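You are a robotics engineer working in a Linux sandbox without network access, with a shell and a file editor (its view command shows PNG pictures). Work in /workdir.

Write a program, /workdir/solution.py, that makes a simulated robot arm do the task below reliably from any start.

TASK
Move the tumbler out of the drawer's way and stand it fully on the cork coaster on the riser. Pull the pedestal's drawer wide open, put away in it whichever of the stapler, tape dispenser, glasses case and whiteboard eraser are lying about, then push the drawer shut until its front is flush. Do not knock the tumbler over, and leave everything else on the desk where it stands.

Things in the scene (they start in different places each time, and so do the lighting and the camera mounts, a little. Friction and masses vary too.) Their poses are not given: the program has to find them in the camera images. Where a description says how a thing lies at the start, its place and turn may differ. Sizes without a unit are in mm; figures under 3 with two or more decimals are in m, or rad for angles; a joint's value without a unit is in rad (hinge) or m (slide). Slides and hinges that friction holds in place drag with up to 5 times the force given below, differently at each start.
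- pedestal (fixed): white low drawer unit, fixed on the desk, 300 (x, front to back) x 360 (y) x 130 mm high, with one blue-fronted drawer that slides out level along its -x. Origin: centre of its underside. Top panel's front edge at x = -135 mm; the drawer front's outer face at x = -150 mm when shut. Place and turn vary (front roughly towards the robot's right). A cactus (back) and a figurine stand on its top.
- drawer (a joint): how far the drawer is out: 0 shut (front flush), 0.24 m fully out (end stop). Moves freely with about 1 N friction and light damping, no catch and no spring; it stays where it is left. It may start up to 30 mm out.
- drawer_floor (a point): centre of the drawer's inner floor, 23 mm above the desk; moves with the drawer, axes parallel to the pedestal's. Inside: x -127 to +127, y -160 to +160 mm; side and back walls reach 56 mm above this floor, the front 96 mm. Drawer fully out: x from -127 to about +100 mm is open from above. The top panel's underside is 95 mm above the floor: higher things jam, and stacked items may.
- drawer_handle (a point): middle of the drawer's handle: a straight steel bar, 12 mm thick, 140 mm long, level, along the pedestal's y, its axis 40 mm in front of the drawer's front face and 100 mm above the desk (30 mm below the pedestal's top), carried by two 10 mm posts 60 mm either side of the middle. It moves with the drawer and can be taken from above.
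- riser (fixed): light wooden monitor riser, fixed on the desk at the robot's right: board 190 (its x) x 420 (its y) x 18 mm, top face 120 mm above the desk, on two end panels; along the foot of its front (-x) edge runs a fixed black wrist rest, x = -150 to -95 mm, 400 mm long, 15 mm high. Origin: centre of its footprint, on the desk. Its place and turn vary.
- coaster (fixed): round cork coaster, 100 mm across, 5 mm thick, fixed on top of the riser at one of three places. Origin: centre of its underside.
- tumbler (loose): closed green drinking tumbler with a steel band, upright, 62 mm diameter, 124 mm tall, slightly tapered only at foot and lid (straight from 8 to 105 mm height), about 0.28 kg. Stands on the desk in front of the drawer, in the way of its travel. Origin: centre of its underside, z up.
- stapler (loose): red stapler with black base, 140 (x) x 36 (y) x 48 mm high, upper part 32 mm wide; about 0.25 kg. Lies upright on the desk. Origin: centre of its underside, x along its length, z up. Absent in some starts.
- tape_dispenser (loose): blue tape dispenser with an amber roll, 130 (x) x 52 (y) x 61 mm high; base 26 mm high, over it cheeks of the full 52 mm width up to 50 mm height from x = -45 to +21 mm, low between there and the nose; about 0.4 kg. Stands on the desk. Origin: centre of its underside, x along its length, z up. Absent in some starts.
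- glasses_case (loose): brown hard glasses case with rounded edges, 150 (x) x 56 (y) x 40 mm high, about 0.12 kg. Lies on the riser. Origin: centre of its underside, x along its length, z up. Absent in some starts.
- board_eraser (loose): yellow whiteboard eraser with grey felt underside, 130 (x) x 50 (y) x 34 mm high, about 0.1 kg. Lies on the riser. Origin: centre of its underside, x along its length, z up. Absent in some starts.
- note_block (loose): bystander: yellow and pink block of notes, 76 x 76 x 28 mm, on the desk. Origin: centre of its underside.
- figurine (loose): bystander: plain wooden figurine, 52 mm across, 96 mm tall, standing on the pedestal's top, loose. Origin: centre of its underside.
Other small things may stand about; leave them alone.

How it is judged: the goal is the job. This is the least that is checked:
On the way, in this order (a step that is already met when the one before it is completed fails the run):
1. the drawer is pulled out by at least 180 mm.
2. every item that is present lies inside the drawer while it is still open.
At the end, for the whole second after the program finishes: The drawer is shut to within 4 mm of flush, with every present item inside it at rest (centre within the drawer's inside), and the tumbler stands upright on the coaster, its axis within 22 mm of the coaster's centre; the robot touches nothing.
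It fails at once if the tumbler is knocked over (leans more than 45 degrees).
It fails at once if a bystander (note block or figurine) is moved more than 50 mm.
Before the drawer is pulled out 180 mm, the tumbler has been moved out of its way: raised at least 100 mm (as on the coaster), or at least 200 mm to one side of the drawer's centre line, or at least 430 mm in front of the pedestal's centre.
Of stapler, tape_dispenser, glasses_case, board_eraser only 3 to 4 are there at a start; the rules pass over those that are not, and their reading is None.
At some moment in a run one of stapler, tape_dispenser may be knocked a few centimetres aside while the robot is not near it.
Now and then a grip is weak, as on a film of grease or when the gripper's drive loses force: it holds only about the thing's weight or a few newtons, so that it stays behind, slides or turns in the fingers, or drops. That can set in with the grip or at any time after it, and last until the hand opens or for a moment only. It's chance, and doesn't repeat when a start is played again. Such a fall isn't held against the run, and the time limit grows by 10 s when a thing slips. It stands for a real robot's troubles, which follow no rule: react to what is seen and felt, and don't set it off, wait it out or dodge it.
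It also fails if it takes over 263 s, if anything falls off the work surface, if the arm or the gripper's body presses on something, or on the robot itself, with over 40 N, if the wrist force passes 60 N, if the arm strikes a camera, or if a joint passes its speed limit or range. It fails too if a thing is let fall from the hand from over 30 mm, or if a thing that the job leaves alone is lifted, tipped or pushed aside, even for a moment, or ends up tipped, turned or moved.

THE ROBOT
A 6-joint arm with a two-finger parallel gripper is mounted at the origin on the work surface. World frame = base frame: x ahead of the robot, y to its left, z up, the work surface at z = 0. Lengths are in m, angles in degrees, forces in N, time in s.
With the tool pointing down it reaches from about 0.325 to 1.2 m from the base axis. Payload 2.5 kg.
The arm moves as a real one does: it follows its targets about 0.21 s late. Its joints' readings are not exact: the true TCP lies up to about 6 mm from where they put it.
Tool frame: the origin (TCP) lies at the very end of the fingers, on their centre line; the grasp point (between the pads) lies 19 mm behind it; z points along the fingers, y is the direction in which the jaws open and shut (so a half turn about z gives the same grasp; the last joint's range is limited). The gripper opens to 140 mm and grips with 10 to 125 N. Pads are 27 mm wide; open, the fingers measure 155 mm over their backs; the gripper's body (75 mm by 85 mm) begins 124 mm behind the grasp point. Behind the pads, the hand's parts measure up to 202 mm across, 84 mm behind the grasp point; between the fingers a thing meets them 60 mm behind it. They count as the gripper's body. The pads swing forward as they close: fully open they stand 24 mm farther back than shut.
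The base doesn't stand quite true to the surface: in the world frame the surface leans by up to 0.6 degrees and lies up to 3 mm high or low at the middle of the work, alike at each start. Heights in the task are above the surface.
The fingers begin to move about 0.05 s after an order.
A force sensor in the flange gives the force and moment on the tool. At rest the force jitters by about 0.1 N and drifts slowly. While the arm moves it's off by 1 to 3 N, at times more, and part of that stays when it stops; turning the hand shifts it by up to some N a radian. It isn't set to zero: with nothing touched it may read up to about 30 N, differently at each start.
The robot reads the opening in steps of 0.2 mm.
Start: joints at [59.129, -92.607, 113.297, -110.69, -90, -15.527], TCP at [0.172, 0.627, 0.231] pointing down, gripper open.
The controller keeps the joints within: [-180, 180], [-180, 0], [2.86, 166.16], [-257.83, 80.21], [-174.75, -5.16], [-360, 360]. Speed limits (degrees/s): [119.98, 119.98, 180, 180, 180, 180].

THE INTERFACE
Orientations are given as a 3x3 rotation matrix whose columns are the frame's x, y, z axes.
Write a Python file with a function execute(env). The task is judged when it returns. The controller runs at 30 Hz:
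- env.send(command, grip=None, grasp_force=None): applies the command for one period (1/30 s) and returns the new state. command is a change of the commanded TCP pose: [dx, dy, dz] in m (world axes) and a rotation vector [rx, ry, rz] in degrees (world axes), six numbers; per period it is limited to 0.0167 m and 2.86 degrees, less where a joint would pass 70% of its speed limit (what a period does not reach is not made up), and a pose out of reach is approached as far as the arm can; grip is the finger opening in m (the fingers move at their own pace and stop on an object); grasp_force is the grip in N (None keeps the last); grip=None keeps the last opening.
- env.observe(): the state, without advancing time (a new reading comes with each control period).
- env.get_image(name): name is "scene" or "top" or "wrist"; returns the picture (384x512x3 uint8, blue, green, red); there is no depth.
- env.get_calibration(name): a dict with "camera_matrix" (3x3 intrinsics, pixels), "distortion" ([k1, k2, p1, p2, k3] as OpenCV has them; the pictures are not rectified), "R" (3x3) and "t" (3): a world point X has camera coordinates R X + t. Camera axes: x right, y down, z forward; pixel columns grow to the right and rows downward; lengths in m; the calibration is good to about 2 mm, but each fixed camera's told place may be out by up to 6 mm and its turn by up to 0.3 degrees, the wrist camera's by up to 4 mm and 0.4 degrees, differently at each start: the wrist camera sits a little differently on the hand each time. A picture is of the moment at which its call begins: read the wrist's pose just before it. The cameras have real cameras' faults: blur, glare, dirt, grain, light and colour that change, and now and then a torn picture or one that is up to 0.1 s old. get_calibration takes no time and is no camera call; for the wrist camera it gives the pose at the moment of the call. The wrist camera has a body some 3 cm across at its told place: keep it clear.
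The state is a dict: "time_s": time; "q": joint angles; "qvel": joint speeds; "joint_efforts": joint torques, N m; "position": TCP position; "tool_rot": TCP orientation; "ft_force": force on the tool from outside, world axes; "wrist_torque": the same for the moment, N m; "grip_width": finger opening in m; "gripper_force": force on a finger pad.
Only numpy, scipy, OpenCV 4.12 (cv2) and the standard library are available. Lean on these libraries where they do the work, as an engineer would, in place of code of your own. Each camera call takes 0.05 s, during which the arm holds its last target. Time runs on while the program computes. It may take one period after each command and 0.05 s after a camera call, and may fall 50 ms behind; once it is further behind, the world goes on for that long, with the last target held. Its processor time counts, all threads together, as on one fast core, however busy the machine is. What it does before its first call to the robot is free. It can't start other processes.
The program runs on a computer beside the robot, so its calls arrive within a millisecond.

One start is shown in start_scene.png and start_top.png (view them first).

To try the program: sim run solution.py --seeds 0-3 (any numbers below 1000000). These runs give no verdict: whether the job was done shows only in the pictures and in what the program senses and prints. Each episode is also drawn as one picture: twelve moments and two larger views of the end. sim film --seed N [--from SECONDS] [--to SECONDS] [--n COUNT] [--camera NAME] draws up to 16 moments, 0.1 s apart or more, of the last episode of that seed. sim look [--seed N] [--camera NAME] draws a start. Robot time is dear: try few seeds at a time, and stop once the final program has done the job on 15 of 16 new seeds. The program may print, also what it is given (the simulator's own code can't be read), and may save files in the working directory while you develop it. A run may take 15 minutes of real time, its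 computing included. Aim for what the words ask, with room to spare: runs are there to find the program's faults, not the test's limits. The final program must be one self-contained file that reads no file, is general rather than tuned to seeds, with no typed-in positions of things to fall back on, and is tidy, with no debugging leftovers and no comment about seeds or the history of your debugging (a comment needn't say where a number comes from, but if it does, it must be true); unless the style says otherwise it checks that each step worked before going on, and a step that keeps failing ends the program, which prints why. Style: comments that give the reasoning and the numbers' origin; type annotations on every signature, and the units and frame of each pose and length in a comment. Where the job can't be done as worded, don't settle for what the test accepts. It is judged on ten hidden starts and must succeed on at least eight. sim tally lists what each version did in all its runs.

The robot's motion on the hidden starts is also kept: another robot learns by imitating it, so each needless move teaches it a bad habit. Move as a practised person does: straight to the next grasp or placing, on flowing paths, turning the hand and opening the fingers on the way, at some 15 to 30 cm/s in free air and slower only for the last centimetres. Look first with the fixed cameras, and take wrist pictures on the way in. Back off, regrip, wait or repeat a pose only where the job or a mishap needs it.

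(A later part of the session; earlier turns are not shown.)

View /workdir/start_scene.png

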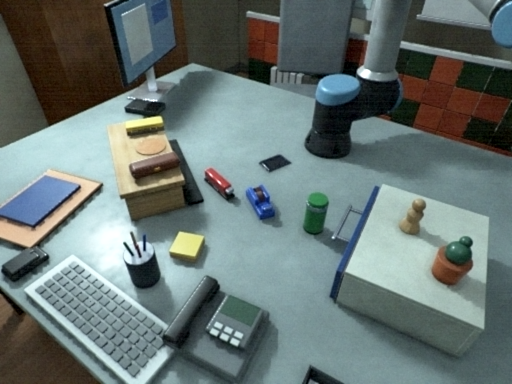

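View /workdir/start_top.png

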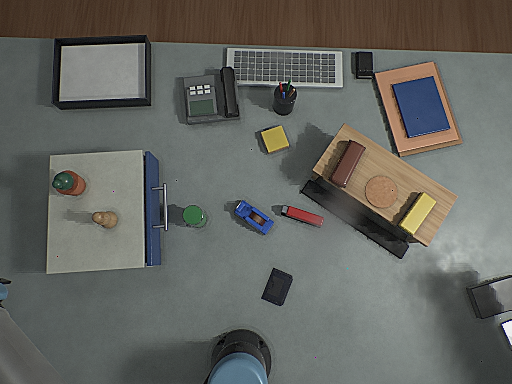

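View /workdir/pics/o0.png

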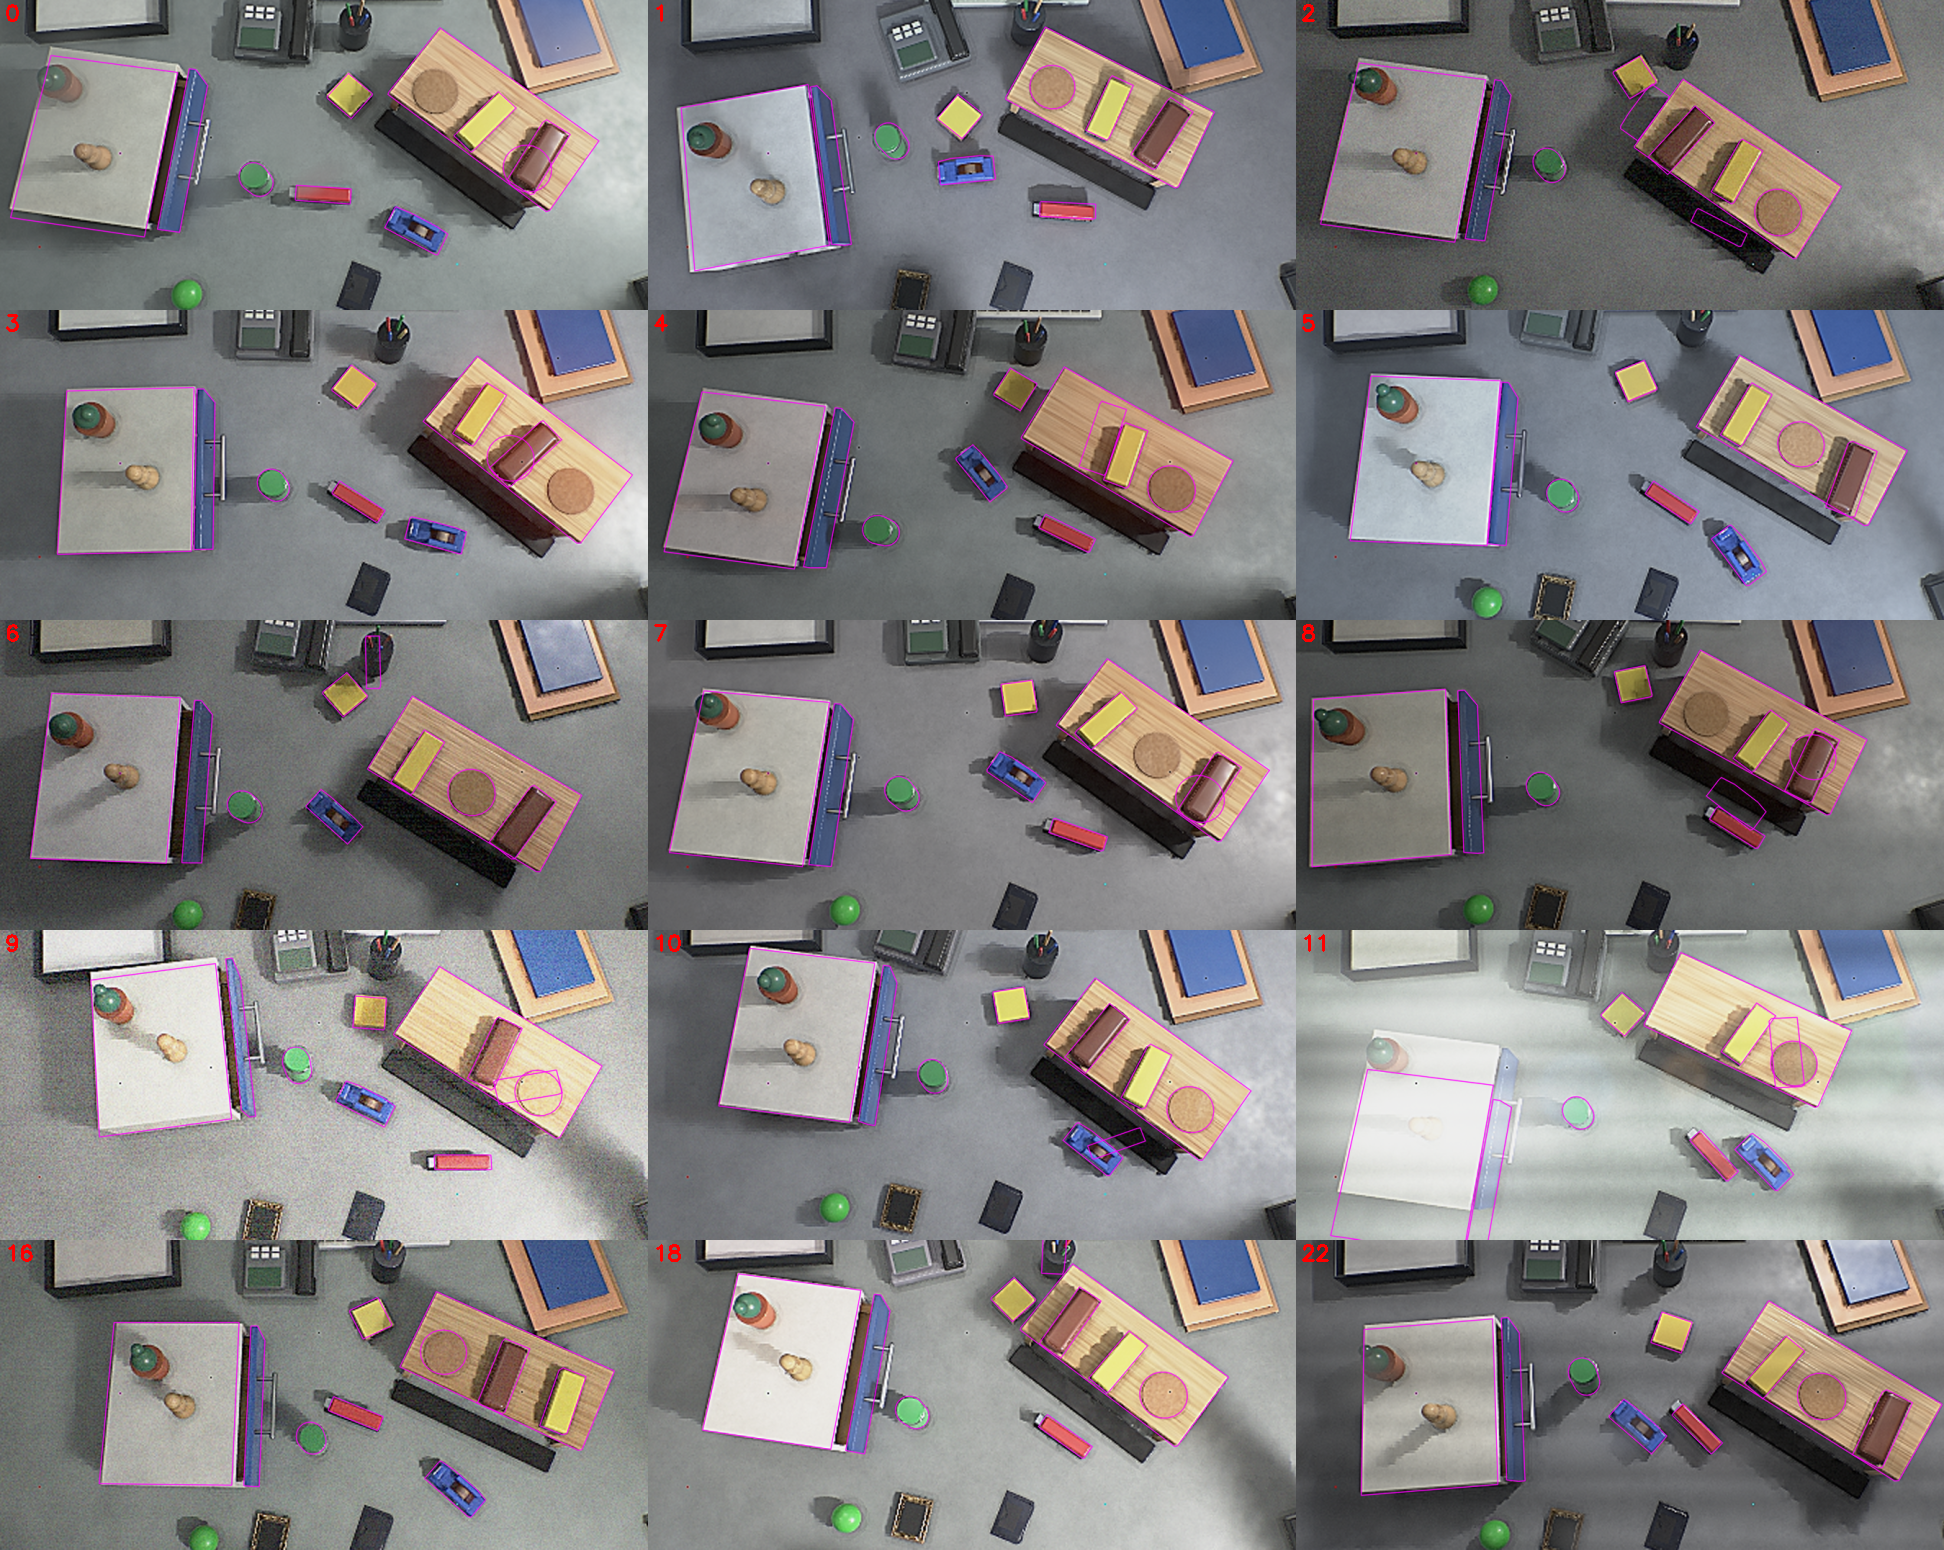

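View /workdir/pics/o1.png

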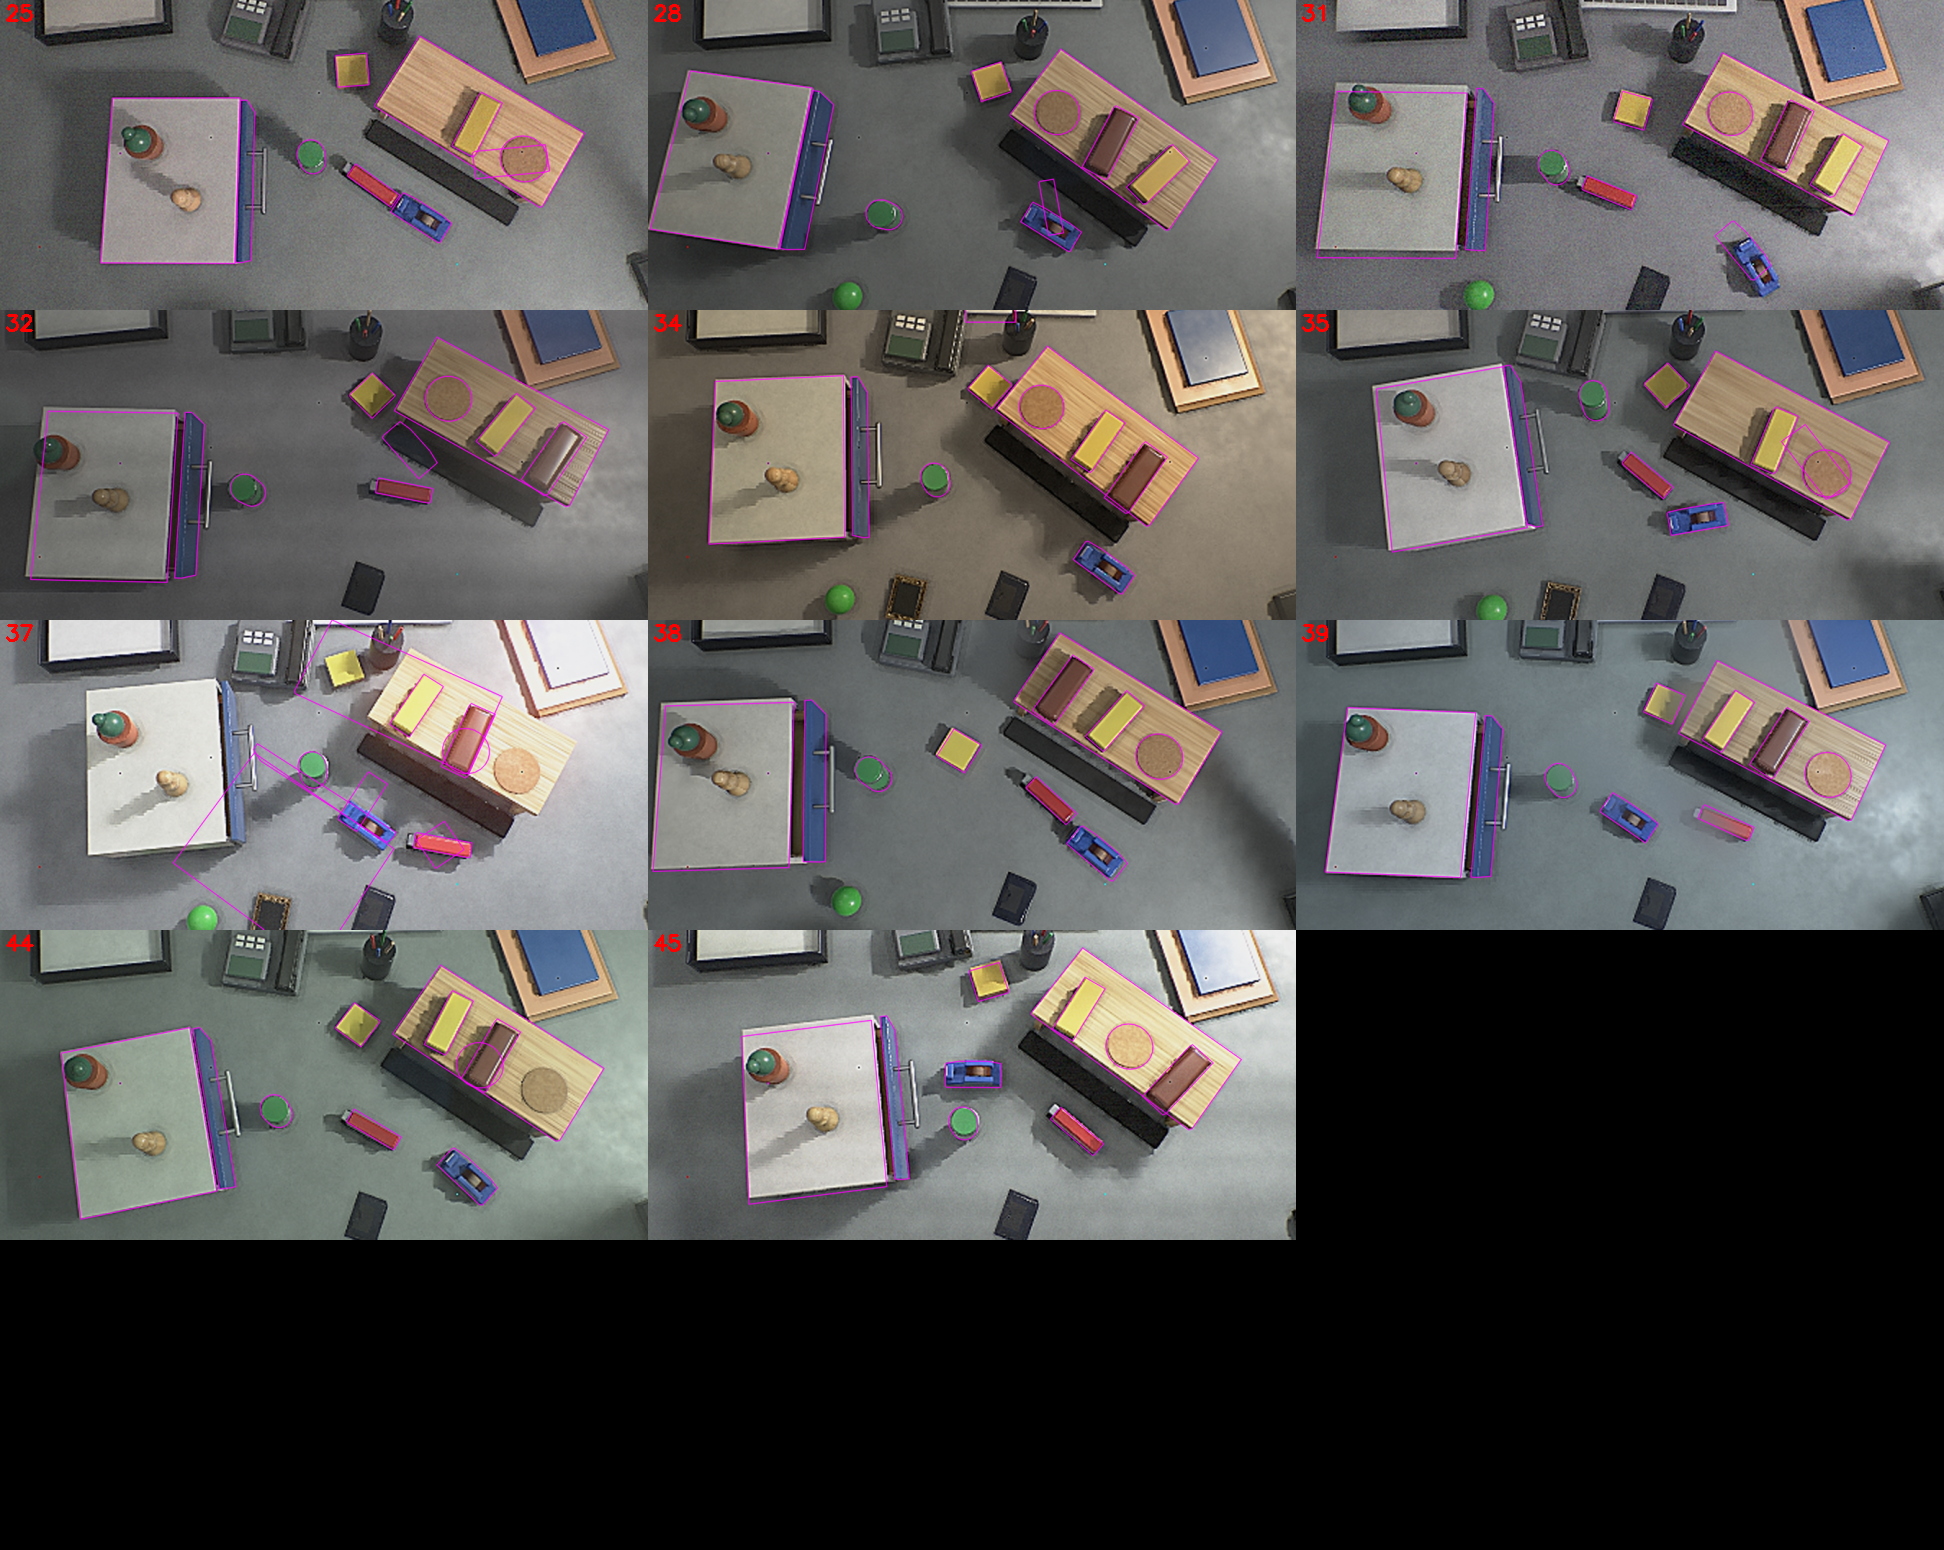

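```bash
cd /workdir; python3 - <<'E'
s=open('dev/p1.py').read()
a=s.index('def search(');b=s.index('def outline(')
s=s[:a]+'''def search(views: Sequence[View], kind: Kind, centre: Array, radius: float,
           allowed: Callable[[Array], Array] | None = None) -> tuple[Array, float]:
    """Rough world pose of the patch that looks most like `kind`, and its contrast.

    Looks within `radius` (m) of the world point `centre` for a thing standing at that
    point's height; `allowed` says which world points may be its centre. The views are
    laid over each other at the height of the thing's top, so that one makes up for
    glare or the arm in the other. The contrast is that of the weakest of the four
    sides, so longer or wider things of the same colour score nothing.
    """
    cell, rim = 0.004, 3  # m a cell, about a pixel of the fixed cameras; cells across a side strip
    nx, ny = (int(s / cell / 2) * 2 + 1 for s in np.ptp(kind.hull, axis=0)[:2])
    dx, dy = nx // 2 + rim, ny // 2 + rim
    half = int(radius / cell)
    edge = max(dx, dy) + rim
    steps = np.arange(-half, half + 1) * cell
    grid = np.stack([*np.meshgrid(steps, steps), np.zeros((steps.size,) * 2)], axis=-1)
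    mask = np.linalg.norm(grid, axis=-1) <= radius
    if allowed:
        mask &= allowed(grid.reshape(-1, 3) + centre[:3]).reshape(mask.shape)
    scores = [np.clip(view.score(kind.colour), *kind.limits) / len(views) for view in views]
    level = kind.hull[:, 2].max()

    def window(image: Array, x: int = 0, y: int = 0) -> Array:
        return image[edge + y:edge + y + steps.size, edge + x:edge + x + steps.size]

    best = (np.append(centre[:3], 0.0), 0.0)
    for yaw in np.linspace(0, np.pi, max(18, max(nx, ny) // 2), endpoint=False):
        # A plan view turned by yaw, in which the thing would be an upright rectangle.
        frame = np.append(centre[:3], yaw)
        corner = to_world(frame, (-(half + edge) * cell, -(half + edge) * cell, level))
        plane = np.vstack([np.column_stack([turn(yaw)[:, :2] * cell, corner]), (0, 0, 1)])
        plan = sum(cv2.warpPerspective(score, view.projection @ plane, (steps.size + 2 * edge,) * 2,
                                       flags=cv2.INTER_LINEAR | cv2.WARP_INVERSE_MAP)
                   for view, score in zip(views, scores))
        ends, sides = cv2.blur(plan, (rim, ny)), cv2.blur(plan, (nx, rim))
        around = np.maximum(np.maximum(window(ends, x=dx), window(ends, x=-dx)),
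                            np.maximum(window(sides, y=dy), window(sides, y=-dy)))
        spin = cv2.getRotationMatrix2D((half, half), np.degrees(yaw), 1.0)
        _, contrast, _, (i, j) = cv2.minMaxLoc(window(cv2.blur(plan, (nx, ny))) - around,
                                               cv2.warpAffine(mask.astype(np.uint8), spin, mask.shape))
        if contrast > best[1]:
            best = (shifted(frame, steps[i], steps[j]), contrast)
    return best


'''+s[b:]
s=s.replace('''its coloured part
''','''its coloured part
    limits: tuple[float, float] = (0.0, 1.0)  # range of the colour score that counts in a search
''',1)
s=s.replace('''        """How much each pixel has of a colour."""
        return cv2.transform(self.log, np.array([colour], np.float32))''','''        """How much more each pixel has of a colour than the desk, which fills most of the picture."""
        score = cv2.transform(self.log, np.array([colour], np.float32))
        return score - np.median(score[::8, ::8])''')
s=s.replace('BROWN = (0.4, -1.0, 0.6)','BROWN = (0.1, -1.0, 0.7)')
s=s.replace('0.102, 0.120))','0.102, 0.120), (0.0, 0.3))').replace('0.356, 0.006, 0.119))','0.356, 0.006, 0.119), (0.05, 0.6))').replace('0.129, 0.130))','0.129, 0.130), (-1.0, 1.0))').replace('cylinder(0.100, 0.0, 0.005))','cylinder(0.100, 0.0, 0.005), (-1.0, 1.0))')
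open('dev/p1.py','w').write(s)
t=open('dev/t1.py').read()
t=t.replace("search(top,k,np.array(c),r,al,patch)","search([top,scene],k,np.array(c),r,al)").replace("; c2=search(scene,k,q,0.012)[1]","").replace("/{c2:.2f}","")
t=t.replace("pa,q=fit([top,scene],Thing(PANEL,shifted(fr,.165)),.02);T.append(Thing(PANEL,pa))","pa=go(PANEL,shifted(fr,.165),.1,yaw=1.57)").replace("pan {q:.2f} ","")
t=t.replace(">.1]",">.06]").replace("[.55,0,0],.42","[.5,-.1,0],.42")
t=t.replace("    big=","""    ped=shifted(pa,-.0075); o=[]
    rest=Thing(Kind('rest',(.055,.4,.015),0,0),shifted(ri,-.1225))
    for t,c in list(zip(T[-3:],out[-3:]))+[(rest,'a 1/'),(T[0],'a 1/')]:
        if float(c.split()[1].split('/')[0])<.12: continue
        g=np.array(list(product(np.linspace(-.5,.5,30),np.linspace(-.5,.5,30),[0])))*t.kind.size; w=to_world(t.pose,g);l=to_local(ped,w);l=l[abs(l[:,1])<.185]
        o.append(f"{t.kind.name[:4]} {(-l[:,0].max()-.15)*1e3 if len(l) else 999:.0f} (r {-to_local(ri,w)[:,0].max()*1e3-150:.0f})")
    G.append(f'{s} {ped} '+' '.join(o))
    big=""").replace("tiles=[]","tiles=[];G=[]")+"print('\\n'.join(G))\n"
open('dev/t1.py','w').write(t)
E
python3 dev/t1.py; sim film --seed 2 --from 12 --to 17.5 --n 2
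```

```text
0 rise 0.15/0.95 | draw 0.22/0.99 | pede 0.37/0.47 | out 20 y -1 a -0.2 | tumb 0.27/0.82 | glas 0.12/0.52 | eras 0.15/0.73 | coas 0.06/0.87 | stap 0.51/0.93 | tape 0.24/0.74 | note 0.49/0.96 0.46
1 rise 0.15/0.95 | draw 0.17/0.97 | pede 0.38/0.62 | out 2 y -0 a 0.1 | tumb 0.17/0.76 | glas 0.07/0.47 | eras 0.12/0.80 | coas 0.10/0.81 | stap 0.18/0.79 | tape 0.13/0.46 | note 0.36/0.90 0.42
2 rise 0.15/0.96 | draw 0.23/0.93 | pede 0.51/0.76 | out 17 y 9 a 0.1 | tumb 0.29/0.94 | glas 0.09/0.66 | eras 0.08/0.89 | coas 0.08/0.72 | stap 0.02/0.44 | tape 0.08/0.48 | note 0.44/0.82 0.43
3 rise 0.09/0.44 | draw 0.22/0.97 | pede 0.35/0.98 | out 4 y 2 a 0.1 | tumb 0.31/0.95 | glas 0.09/0.41 | eras 0.09/0.93 | coas 0.09/0.88 | stap 0.51/0.93 | tape 0.18/0.33 | note 0.44/0.96 0.44
4 rise 0.11/0.95 | draw 0.21/0.97 | pede 0.42/0.62 | out 17 y 7 a 0.7 | tumb 0.28/1.00 | glas 0.06/0.39 | eras 0.12/0.97 | coas 0.13/1.00 | stap 0.49/0.93 | tape 0.20/0.49 | note 0.47/1.00 0.44
5 rise 0.14/0.97 | draw 0.23/0.97 | pede 0.45/0.89 | out -0 y 4 a 0.4 | tumb 0.29/0.99 | glas 0.10/0.40 | eras 0.06/0.86 | coas 0.09/0.54 | stap 0.39/0.84 | tape 0.18/0.73 | note 0.33/0.92 0.46
6 rise 0.15/0.94 | draw 0.15/0.95 | pede 0.26/0.18 | out 8 y 8 a -43.3 | tumb 0.25/0.97 | glas 0.07/0.60 | eras 0.14/0.99 | coas 0.07/0.97 | stap 0.06/0.34 | tape 0.20/0.36 | note 0.48/1.00 0.48
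7 rise 0.14/0.93 | draw 0.20/0.99 | pede 0.37/0.68 | out 9 y 4 a -0.1 | tumb 0.31/0.97 | glas 0.10/0.45 | eras 0.14/0.82 | coas 0.09/0.97 | stap 0.50/0.90 | tape 0.24/0.91 | note 0.50/0.90 0.49
8 rise 0.11/0.93 | draw 0.17/0.96 | pede 0.43/0.74 | out 24 y 0 a 0.0 | tumb 0.28/0.96 | glas 0.09/0.51 | eras 0.08/0.88 | coas 0.03/0.92 | stap 0.44/0.86 | tape 0.05/0.49 | note 0.44/1.00 0.48
9 rise 0.10/0.94 | draw 0.29/0.96 | pede 0.31/0.87 | out 22 y 16 a 0.1 | tumb 0.27/0.91 | glas 0.10/0.66 | eras 0.01/0.54 | coas 0.04/0.79 | stap 0.20/0.82 | tape 0.18/0.30 | note 0.33/1.00 0.52
10 rise 0.14/0.96 | draw 0.21/0.94 | pede 0.59/0.82 | out 17 y 4 a 0.2 | tumb 0.27/0.93 | glas 0.05/0.45 | eras 0.09/0.95 | coas 0.14/0.48 | stap 0.04/0.34 | tape 0.21/0.41 | note 0.41/0.94 0.51
11 rise 0.13/0.95 | draw 0.19/0.97 | pede 0.29/0.90 | out 1 y 0 a 0.1 | tumb 0.20/0.96 | glas 0.04/0.49 | eras 0.10/0.91 | coas 0.13/0.99 | stap 0.43/0.91 | tape 0.18/0.29 | note 0.34/0.95 0.46
16 rise 0.14/0.99 | draw 0.15/0.96 | pede 0.34/0.84 | out 24 y -2 a 0.2 | tumb 0.16/0.89 | glas 0.07/0.58 | eras 0.09/0.81 | coas 0.05/0.38 | stap 0.36/0.91 | tape 0.24/0.92 | note 0.26/0.70 0.47
18 rise 0.12/0.94 | draw 0.15/0.93 | pede 0.49/0.99 | out 29 y 1 a -0.1 | tumb 0.26/0.95 | glas 0.05/0.57 | eras 0.06/0.92 | coas 0.14/0.92 | stap 0.39/0.91 | tape 0.04/0.36 | note 0.36/0.96 0.48
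22 rise 0.15/0.96 | draw 0.16/0.97 | pede 0.27/0.16 | out -15 y -5 a -36.5 | tumb 0.30/0.95 | glas 0.09/0.73 | eras 0.11/0.83 | coas 0.09/0.88 | stap 0.52/0.91 | tape 0.25/0.85 | note 0.38/0.66 0.47
25 rise 0.15/1.00 | draw 0.19/0.97 | pede 0.52/1.00 | out -1 y -0 a -0.0 | tumb 0.19/1.00 | glas 0.03/0.61 | eras 0.10/0.89 | coas 0.09/0.99 | stap 0.42/0.94 | tape 0.22/0.81 | note 0.37/1.00 0.50
28 rise 0.15/1.00 | draw 0.21/0.97 | pede 0.28/0.71 | out -2 y -1 a -0.1 | tumb 0.25/0.98 | glas 0.07/0.53 | eras 0.05/0.90 | coas 0.06/0.97 | stap 0.06/0.34 | tape 0.22/0.38 | note 0.50/1.00 0.49
31 rise 0.15/0.97 | draw 0.22/0.97 | pede 0.30/0.54 | out 17 y 17 a 0.3 | tumb 0.29/0.84 | glas 0.10/0.71 | eras 0.10/0.90 | coas 0.08/0.99 | stap 0.61/0.94 | tape 0.22/0.50 | note 0.54/0.92 0.45
32 rise 0.13/0.94 | draw 0.21/0.99 | pede 0.37/0.41 | out 11 y 7 a 0.2 | tumb 0.30/0.82 | glas 0.10/0.54 | eras 0.12/0.81 | coas 0.07/0.71 | stap 0.37/0.93 | tape 0.06/0.44 | note 0.48/0.98 0.52
34 rise 0.12/0.97 | draw 0.24/0.97 | pede 0.35/0.99 | out 15 y 2 a 0.1 | tumb 0.31/0.94 | glas 0.09/0.41 | eras 0.12/0.83 | coas 0.06/1.00 | stap 0.10/0.74 | tape 0.23/0.38 | note 0.32/0.55 0.45
35 rise 0.14/0.97 | draw 0.21/0.99 | pede 0.52/0.56 | out -2 y 7 a -0.2 | tumb 0.22/0.95 | glas 0.04/0.42 | eras 0.09/0.94 | coas 0.13/1.00 | stap 0.52/0.89 | tape 0.16/0.44 | note 0.44/1.00 0.49
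37 rise 0.07/0.75 | draw 0.27/0.96 | pede 0.33/0.94 | out 12 y 2 a -0.1 | tumb 0.28/0.94 | glas 0.10/0.57 | eras 0.08/0.82 | coas 0.04/0.83 | stap 0.34/0.89 | tape 0.31/0.87 | note 0.47/0.97 0.51
38 rise 0.16/0.95 | draw 0.19/0.99 | pede 0.34/0.26 | out 22 y 7 a -1.7 | tumb 0.26/0.89 | glas 0.09/0.70 | eras 0.11/0.59 | coas 0.07/0.78 | stap 0.40/0.86 | tape 0.28/0.76 | note 0.45/0.76 0.51
39 rise 0.11/0.95 | draw 0.22/0.97 | pede 0.47/0.86 | out 19 y -1 a -0.0 | tumb 0.21/0.94 | glas 0.05/0.56 | eras 0.07/0.92 | coas 0.17/0.51 | stap 0.34/0.82 | tape 0.19/0.37 | note 0.29/0.83 0.49
44 rise 0.15/0.97 | draw 0.23/0.97 | pede 0.29/0.96 | out 4 y 2 a 0.0 | tumb 0.24/0.93 | glas 0.06/0.49 | eras 0.13/0.94 | coas 0.11/0.42 | stap 0.43/0.88 | tape 0.16/0.88 | note 0.38/0.94 0.47
45 rise 0.15/0.88 | draw 0.25/0.96 | pede 0.24/0.60 | out 17 y 13 a 0.1 | tumb 0.30/0.81 | glas 0.10/0.83 | eras 0.11/0.78 | coas 0.10/0.93 | stap 0.58/0.84 | tape 0.23/0.64 | note 0.55/0.96 0.53
0 [0.566 0.446 0.    1.42 ] stap 266 (r 150) tape 488 (r 100) note 315 (r -62) rest 430 (r -55) rise 461 (r -245)
1 [0.484 0.45  0.    1.738] stap 440 (r 44) tape 229 (r 46) note 254 (r -32) rest 387 (r -55) rise 415 (r -245)
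2 [0.523 0.428 0.    1.455] note 999 (r -264) rest 316 (r -55) rise 333 (r -245)
3 [0.483 0.415 0.    1.617] stap 279 (r 94) tape 445 (r 12) note 313 (r -167) rest 455 (r -55) rise 475 (r -245)
4 [0.487 0.472 0.    1.455] stap 488 (r 44) tape 258 (r -21) note 999 (r -212) rest 416 (r -55) rise 429 (r -245)
5 [0.529 0.378 0.    1.52 ] stap 309 (r 89) tape 475 (r 82) note 266 (r -155) rest 404 (r -55) rise 423 (r -245)
6 [0.502 0.406 0.    0.793] tape 999 (r -14) note 999 (r -246) rest 999 (r -55) rise 999 (r -245)
7 [0.5   0.46  0.    1.498] stap 492 (r 63) tape 346 (r 47) note 999 (r -136) rest 470 (r -55) rise 490 (r -245)
8 [0.505 0.465 0.    1.681] stap 545 (r 34) note 369 (r -185) rest 427 (r -55) rise 450 (r -245)
9 [0.623 0.331 0.    1.68 ] stap 999 (r 38) tape 171 (r 74) note 283 (r -145) rest 336 (r -55) rise 365 (r -245)
10 [0.604 0.343 0.    1.471] tape 407 (r 11) note 257 (r -160) rest 365 (r -55) rise 385 (r -245)
11 [0.446 0.414 0.    1.433] stap 427 (r 90) tape 521 (r 7) note 999 (r -128) rest 392 (r -55) rise 556 (r -245)
16 [0.521 0.313 0.    1.539] stap 177 (r 52) tape 411 (r 85) note 262 (r -210) rest 331 (r -55) rise 346 (r -245)
18 [0.568 0.403 0.    1.447] stap 418 (r 44) note 999 (r -170) rest 333 (r -55) rise 352 (r -245)
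22 [0.509 0.359 0.    0.999] stap 999 (r 36) tape 152 (r 101) note 999 (r -148) rest 999 (r -55) rise 999 (r -245)
25 [0.45  0.298 0.    1.543] stap 217 (r 68) tape 328 (r 65) note 999 (r -178) rest 264 (r -55) rise 285 (r -245)
28 [0.518 0.514 0.    1.436] tape 430 (r 46) note 999 (r -168) rest 415 (r -55) rise 445 (r -245)
31 [0.487 0.441 0.    1.584] stap 232 (r 128) tape 556 (r 69) note 313 (r -96) rest 451 (r -55) rise 469 (r -245)
32 [0.444 0.438 0.    1.531] stap 414 (r 40) note 999 (r -131) rest 440 (r -55) rise 483 (r -245)
34 [0.525 0.39  0.    1.642] tape 458 (r 23) note 280 (r -168) rest 295 (r -55) rise 324 (r -245)
35 [0.549 0.34  0.    1.733] stap 199 (r 31) tape 331 (r 10) note 292 (r -203) rest 304 (r -55) rise 331 (r -245)
37 [0.558 0.355 0.    1.654] stap 999 (r 55) tape 228 (r 97) note 249 (r -235) rest 287 (r -55) rise 309 (r -245)
38 [0.47  0.518 0.    1.604] stap 491 (r 47) tape 588 (r 83) note 290 (r 54) rest 447 (r -55) rise 470 (r -245)
39 [0.484 0.432 0.    1.524] stap 490 (r 43) tape 229 (r 114) note 999 (r -171) rest 425 (r -55) rise 441 (r -245)
44 [0.462 0.371 0.    1.745] stap 278 (r 117) tape 999 (r 68) note 306 (r -89) rest 391 (r -55) rise 424 (r -245)
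45 [0.463 0.317 0.    1.695] stap 349 (r 60) tape 125 (r 54) note 999 (r -137) rest 305 (r -55) rise 337 (r -245)
picture: /workdir/pics/part_0_2.png
```

```bash
cd /workdir; python3 - <<'E'
s=open('dev/p1.py').read()
s=s.replace('BROWN = (0.1, -1.0, 0.7)','BROWN = (0.25, -1.0, 0.6)').replace("level = kind.hull[:, 2].max()","level = kind.hull[:, 2].mean()").replace("height of the thing's top, so","thing's height, so")
s=s.replace("(0.0, 0.3))","(0.0, 0.6))")
s=s.replace("from dataclasses","import math\nfrom dataclasses").replace("Iterable, Sequence","Iterable, NamedTuple, Sequence")
s+='''

def contrast(view: View, thing: Thing) -> float:
    """How far the thing's colour drops across two thirds or more of its outline."""
    points, normals = outline(view, thing)
    across = np.array([-3.0, -2.0, 2.0, 3.0])  # px outwards, clear of the blur
    lines = view.project(to_world(thing.pose, points))[:, None] + across[:, None] * normals[:, None]
    values = sample(np.clip(view.score(thing.kind.colour), *thing.kind.limits), lines)
    seen = sample(view.usable, lines).all(axis=1)
    return float(np.percentile(values[seen] @ -np.sign(across) / 2, 33)) if seen.sum() > 20 else 0.0


def locate(views: Sequence[View], kind: Kind, centre: Array, radius: float,
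           allowed: Callable[[Array], Array] | None = None) -> tuple[Thing, float]:
    """Search (see `search`) and fit; returns the best candidate and its mean contrast."""
    best = (Thing(kind, np.append(centre[:3], 0.0)), -np.inf)
    for view in views:
        thing = Thing(kind, search([view], kind, centre, radius, allowed)[0])
        thing.pose = fit([view], thing, 0.02)[0]
        # Each camera's told pose is a little out, so each judges its own fit.
        strength = np.mean([contrast(v, Thing(kind, fit([v], thing)[0])) for v in views])
        if strength > best[1]:
            best = (thing, strength)
    best[0].pose = fit(views, best[0])[0]
    return best
'''
open('dev/p1.py','w').write(s)
t=open('dev/t1.py').read()
a=t.index("        p,con=");b=t.index("    ri=go")
t=t[:a]+'''        th,con=locate([top,scene],k,np.array(c),r,al)
        if yaw is not None:th.pose=facing(th.pose,yaw)
        q,qq=fit(views or [top,scene],th)
        out.append(f'{k.name[:4]} {con:.2f}/{qq:.2f}');T.append(Thing(k,q));return q
'''+t[b:]
t=t.replace("pa=go(PANEL,shifted(fr,.165),.1,yaw=1.57)","pa,q=fit([top],Thing(PANEL,shifted(fr,.165)),.02);T.append(Thing(PANEL,pa))").replace("print('\\n'.join(G))","")
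open('dev/t1.py','w').write(t)
E
python3 dev/t1.py
```

View /workdir/pics/part_0_2.png

```text
0 rise 0.25/0.96 | draw 0.17/0.99 | out 21 y -0 a -0.3 | tumb 0.25/0.82 | glas 0.18/0.75 | eras 0.18/0.76 | coas 0.12/0.93 | stap 0.59/0.94 | tape 0.55/0.69 | note 0.54/0.96 1.13
1 rise 0.33/0.95 | draw 0.26/0.97 | out 9 y 3 a -0.2 | tumb 0.28/0.81 | glas 0.19/0.66 | eras 0.20/0.80 | coas 0.13/0.86 | stap 0.53/0.78 | tape 0.43/0.79 | note 0.49/0.91 1.09
2 rise 0.29/0.97 | draw 0.19/0.93 | out 17 y -1 a -0.5 | tumb 0.28/0.93 | glas 0.13/0.71 | eras 0.15/0.93 | coas 0.14/0.77 | stap -0.00/0.28 | tape 0.03/0.55 | note 0.58/0.83 1.21
3 rise 0.10/0.93 | draw 0.29/0.97 | out 2 y -1 a -0.1 | tumb 0.31/0.95 | glas 0.15/0.74 | eras 0.15/0.92 | coas 0.13/0.88 | stap 0.63/0.93 | tape 0.48/0.84 | note 0.59/0.96 1.15
4 rise 0.23/0.95 | draw 0.23/0.97 | out 16 y -0 a 0.0 | tumb 0.30/1.00 | glas 0.00/0.41 | eras 0.15/0.94 | coas 0.16/1.00 | stap 0.65/0.93 | tape 0.52/0.97 | note 0.56/1.00 0.95
5 rise 0.22/0.97 | draw 0.16/0.97 | out 1 y 0 a -0.1 | tumb 0.30/0.99 | glas 0.12/0.56 | eras 0.13/0.84 | coas 0.11/0.88 | stap 0.56/0.87 | tape 0.41/0.71 | note 0.47/0.89 1.05
6 rise 0.30/0.93 | draw 0.16/0.95 | out 28 y -1 a -0.3 | tumb 0.24/0.97 | glas 0.21/0.68 | eras 0.19/0.97 | coas 0.09/0.97 | stap 0.00/0.31 | tape 0.54/0.93 | note 0.56/1.00 1.21
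7 rise 0.22/0.94 | draw 0.22/0.99 | out 8 y -1 a -0.3 | tumb 0.32/0.97 | glas 0.17/0.65 | eras 0.20/0.82 | coas 0.12/0.97 | stap 0.69/0.92 | tape 0.56/0.92 | note 0.56/0.90 1.17
8 rise 0.20/0.91 | draw 0.34/0.96 | out 25 y 1 a -0.3 | tumb 0.31/0.97 | glas 0.18/0.56 | eras 0.18/0.88 | coas 0.08/0.91 | stap 0.59/0.87 | tape 0.05/0.51 | note 0.52/1.00 1.12
9 rise 0.16/0.96 | draw 0.13/0.96 | out 21 y 3 a -0.4 | tumb 0.33/0.92 | glas 0.09/0.69 | eras 0.00/0.38 | coas 0.07/0.79 | stap 0.38/0.82 | tape 0.45/0.66 | note 0.46/0.98 1.15
10 rise 0.29/0.96 | draw 0.16/0.94 | out 14 y 1 a -0.3 | tumb 0.29/0.93 | glas 0.12/0.68 | eras 0.18/0.96 | coas 0.06/0.75 | stap 0.00/0.35 | tape 0.50/0.91 | note 0.51/0.99 1.12
11 rise 0.20/0.96 | draw 0.02/0.97 | out 4 y -0 a -0.2 | tumb 0.21/0.96 | glas 0.00/0.36 | eras 0.14/0.88 | coas 0.14/0.97 | stap 0.50/0.89 | tape 0.42/0.89 | note 0.42/0.93 1.09
16 rise 0.27/0.99 | draw 0.15/0.95 | out 17 y 0 a -0.1 | tumb 0.19/0.81 | glas 0.11/0.72 | eras 0.13/0.81 | coas 0.06/0.36 | stap 0.49/0.91 | tape 0.38/0.96 | note 0.39/0.75 1.18
18 rise 0.23/0.94 | draw 0.20/0.93 | out 28 y -0 a -0.2 | tumb 0.25/0.94 | glas 0.08/0.73 | eras 0.09/0.91 | coas 0.17/0.86 | stap 0.50/0.91 | tape 0.00/0.34 | note 0.52/0.98 1.12
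22 rise 0.22/0.96 | draw 0.18/0.97 | out 12 y 1 a -0.5 | tumb 0.29/0.96 | glas 0.17/0.71 | eras 0.18/0.82 | coas 0.12/0.86 | stap 0.59/0.91 | tape 0.49/0.84 | note 0.53/0.97 1.02
25 rise 0.26/1.00 | draw 0.14/0.97 | out -1 y 0 a 0.1 | tumb 0.16/1.00 | glas 0.00/0.61 | eras 0.10/0.88 | coas 0.13/0.98 | stap 0.51/0.94 | tape 0.34/0.79 | note 0.45/1.00 1.09
28 rise 0.28/1.00 | draw 0.22/0.97 | out 1 y -1 a 0.1 | tumb 0.31/0.99 | glas 0.13/0.85 | eras 0.12/0.94 | coas 0.09/0.96 | stap 0.00/0.34 | tape 0.51/0.91 | note 0.57/1.00 1.18
31 rise 0.28/0.97 | draw 0.20/0.97 | out 20 y -0 a -0.2 | tumb 0.25/0.83 | glas 0.09/0.81 | eras 0.13/0.90 | coas 0.11/0.99 | stap 0.71/0.95 | tape 0.43/0.69 | note 0.58/0.94 1.22
32 rise 0.18/0.94 | draw 0.17/0.99 | out 19 y -0 a -0.3 | tumb 0.30/0.84 | glas 0.10/0.78 | eras 0.16/0.81 | coas 0.07/0.78 | stap 0.58/0.93 | tape 0.00/0.57 | note 0.58/0.98 1.19
34 rise 0.19/0.97 | draw 0.16/0.97 | out 13 y 1 a -0.1 | tumb 0.31/0.94 | glas 0.21/0.79 | eras 0.18/0.84 | coas 0.13/1.00 | stap 0.17/0.75 | tape 0.60/0.93 | note 0.47/0.86 1.10
35 rise 0.23/0.96 | draw 0.11/0.99 | out 3 y 4 a -0.3 | tumb 0.24/0.94 | glas 0.00/0.42 | eras 0.15/0.94 | coas 0.16/1.00 | stap 0.57/0.89 | tape 0.48/0.78 | note 0.51/1.00 1.04
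37 rise 0.16/0.94 | draw 0.10/0.96 | out 9 y 1 a 0.0 | tumb 0.24/0.90 | glas 0.21/0.73 | eras 0.16/0.84 | coas 0.19/0.53 | stap 0.66/0.88 | tape 0.50/0.87 | note 0.48/0.96 1.07
38 rise 0.24/0.95 | draw 0.40/0.99 | out 28 y -0 a -0.4 | tumb 0.26/0.91 | glas 0.11/0.71 | eras 0.12/0.59 | coas 0.08/0.80 | stap 0.48/0.83 | tape 0.39/0.71 | note 0.52/0.78 1.17
39 rise 0.24/0.99 | draw 0.20/0.97 | out 16 y 0 a -0.1 | tumb 0.21/0.91 | glas 0.15/0.79 | eras 0.14/0.91 | coas 0.08/0.58 | stap 0.41/0.81 | tape 0.49/0.92 | note 0.30/0.86 1.11
44 rise 0.23/0.97 | draw 0.26/0.97 | out 4 y 0 a -0.2 | tumb 0.21/0.96 | glas 0.11/0.62 | eras 0.17/0.97 | coas 0.09/0.96 | stap 0.54/0.88 | tape 0.37/0.93 | note 0.48/0.96 1.14
45 rise 0.22/0.88 | draw 0.13/0.96 | out 15 y 0 a -0.2 | tumb 0.35/0.85 | glas 0.23/0.81 | eras 0.13/0.79 | coas 0.12/0.94 | stap 0.62/0.88 | tape 0.52/0.60 | note 0.57/0.94 1.12
```

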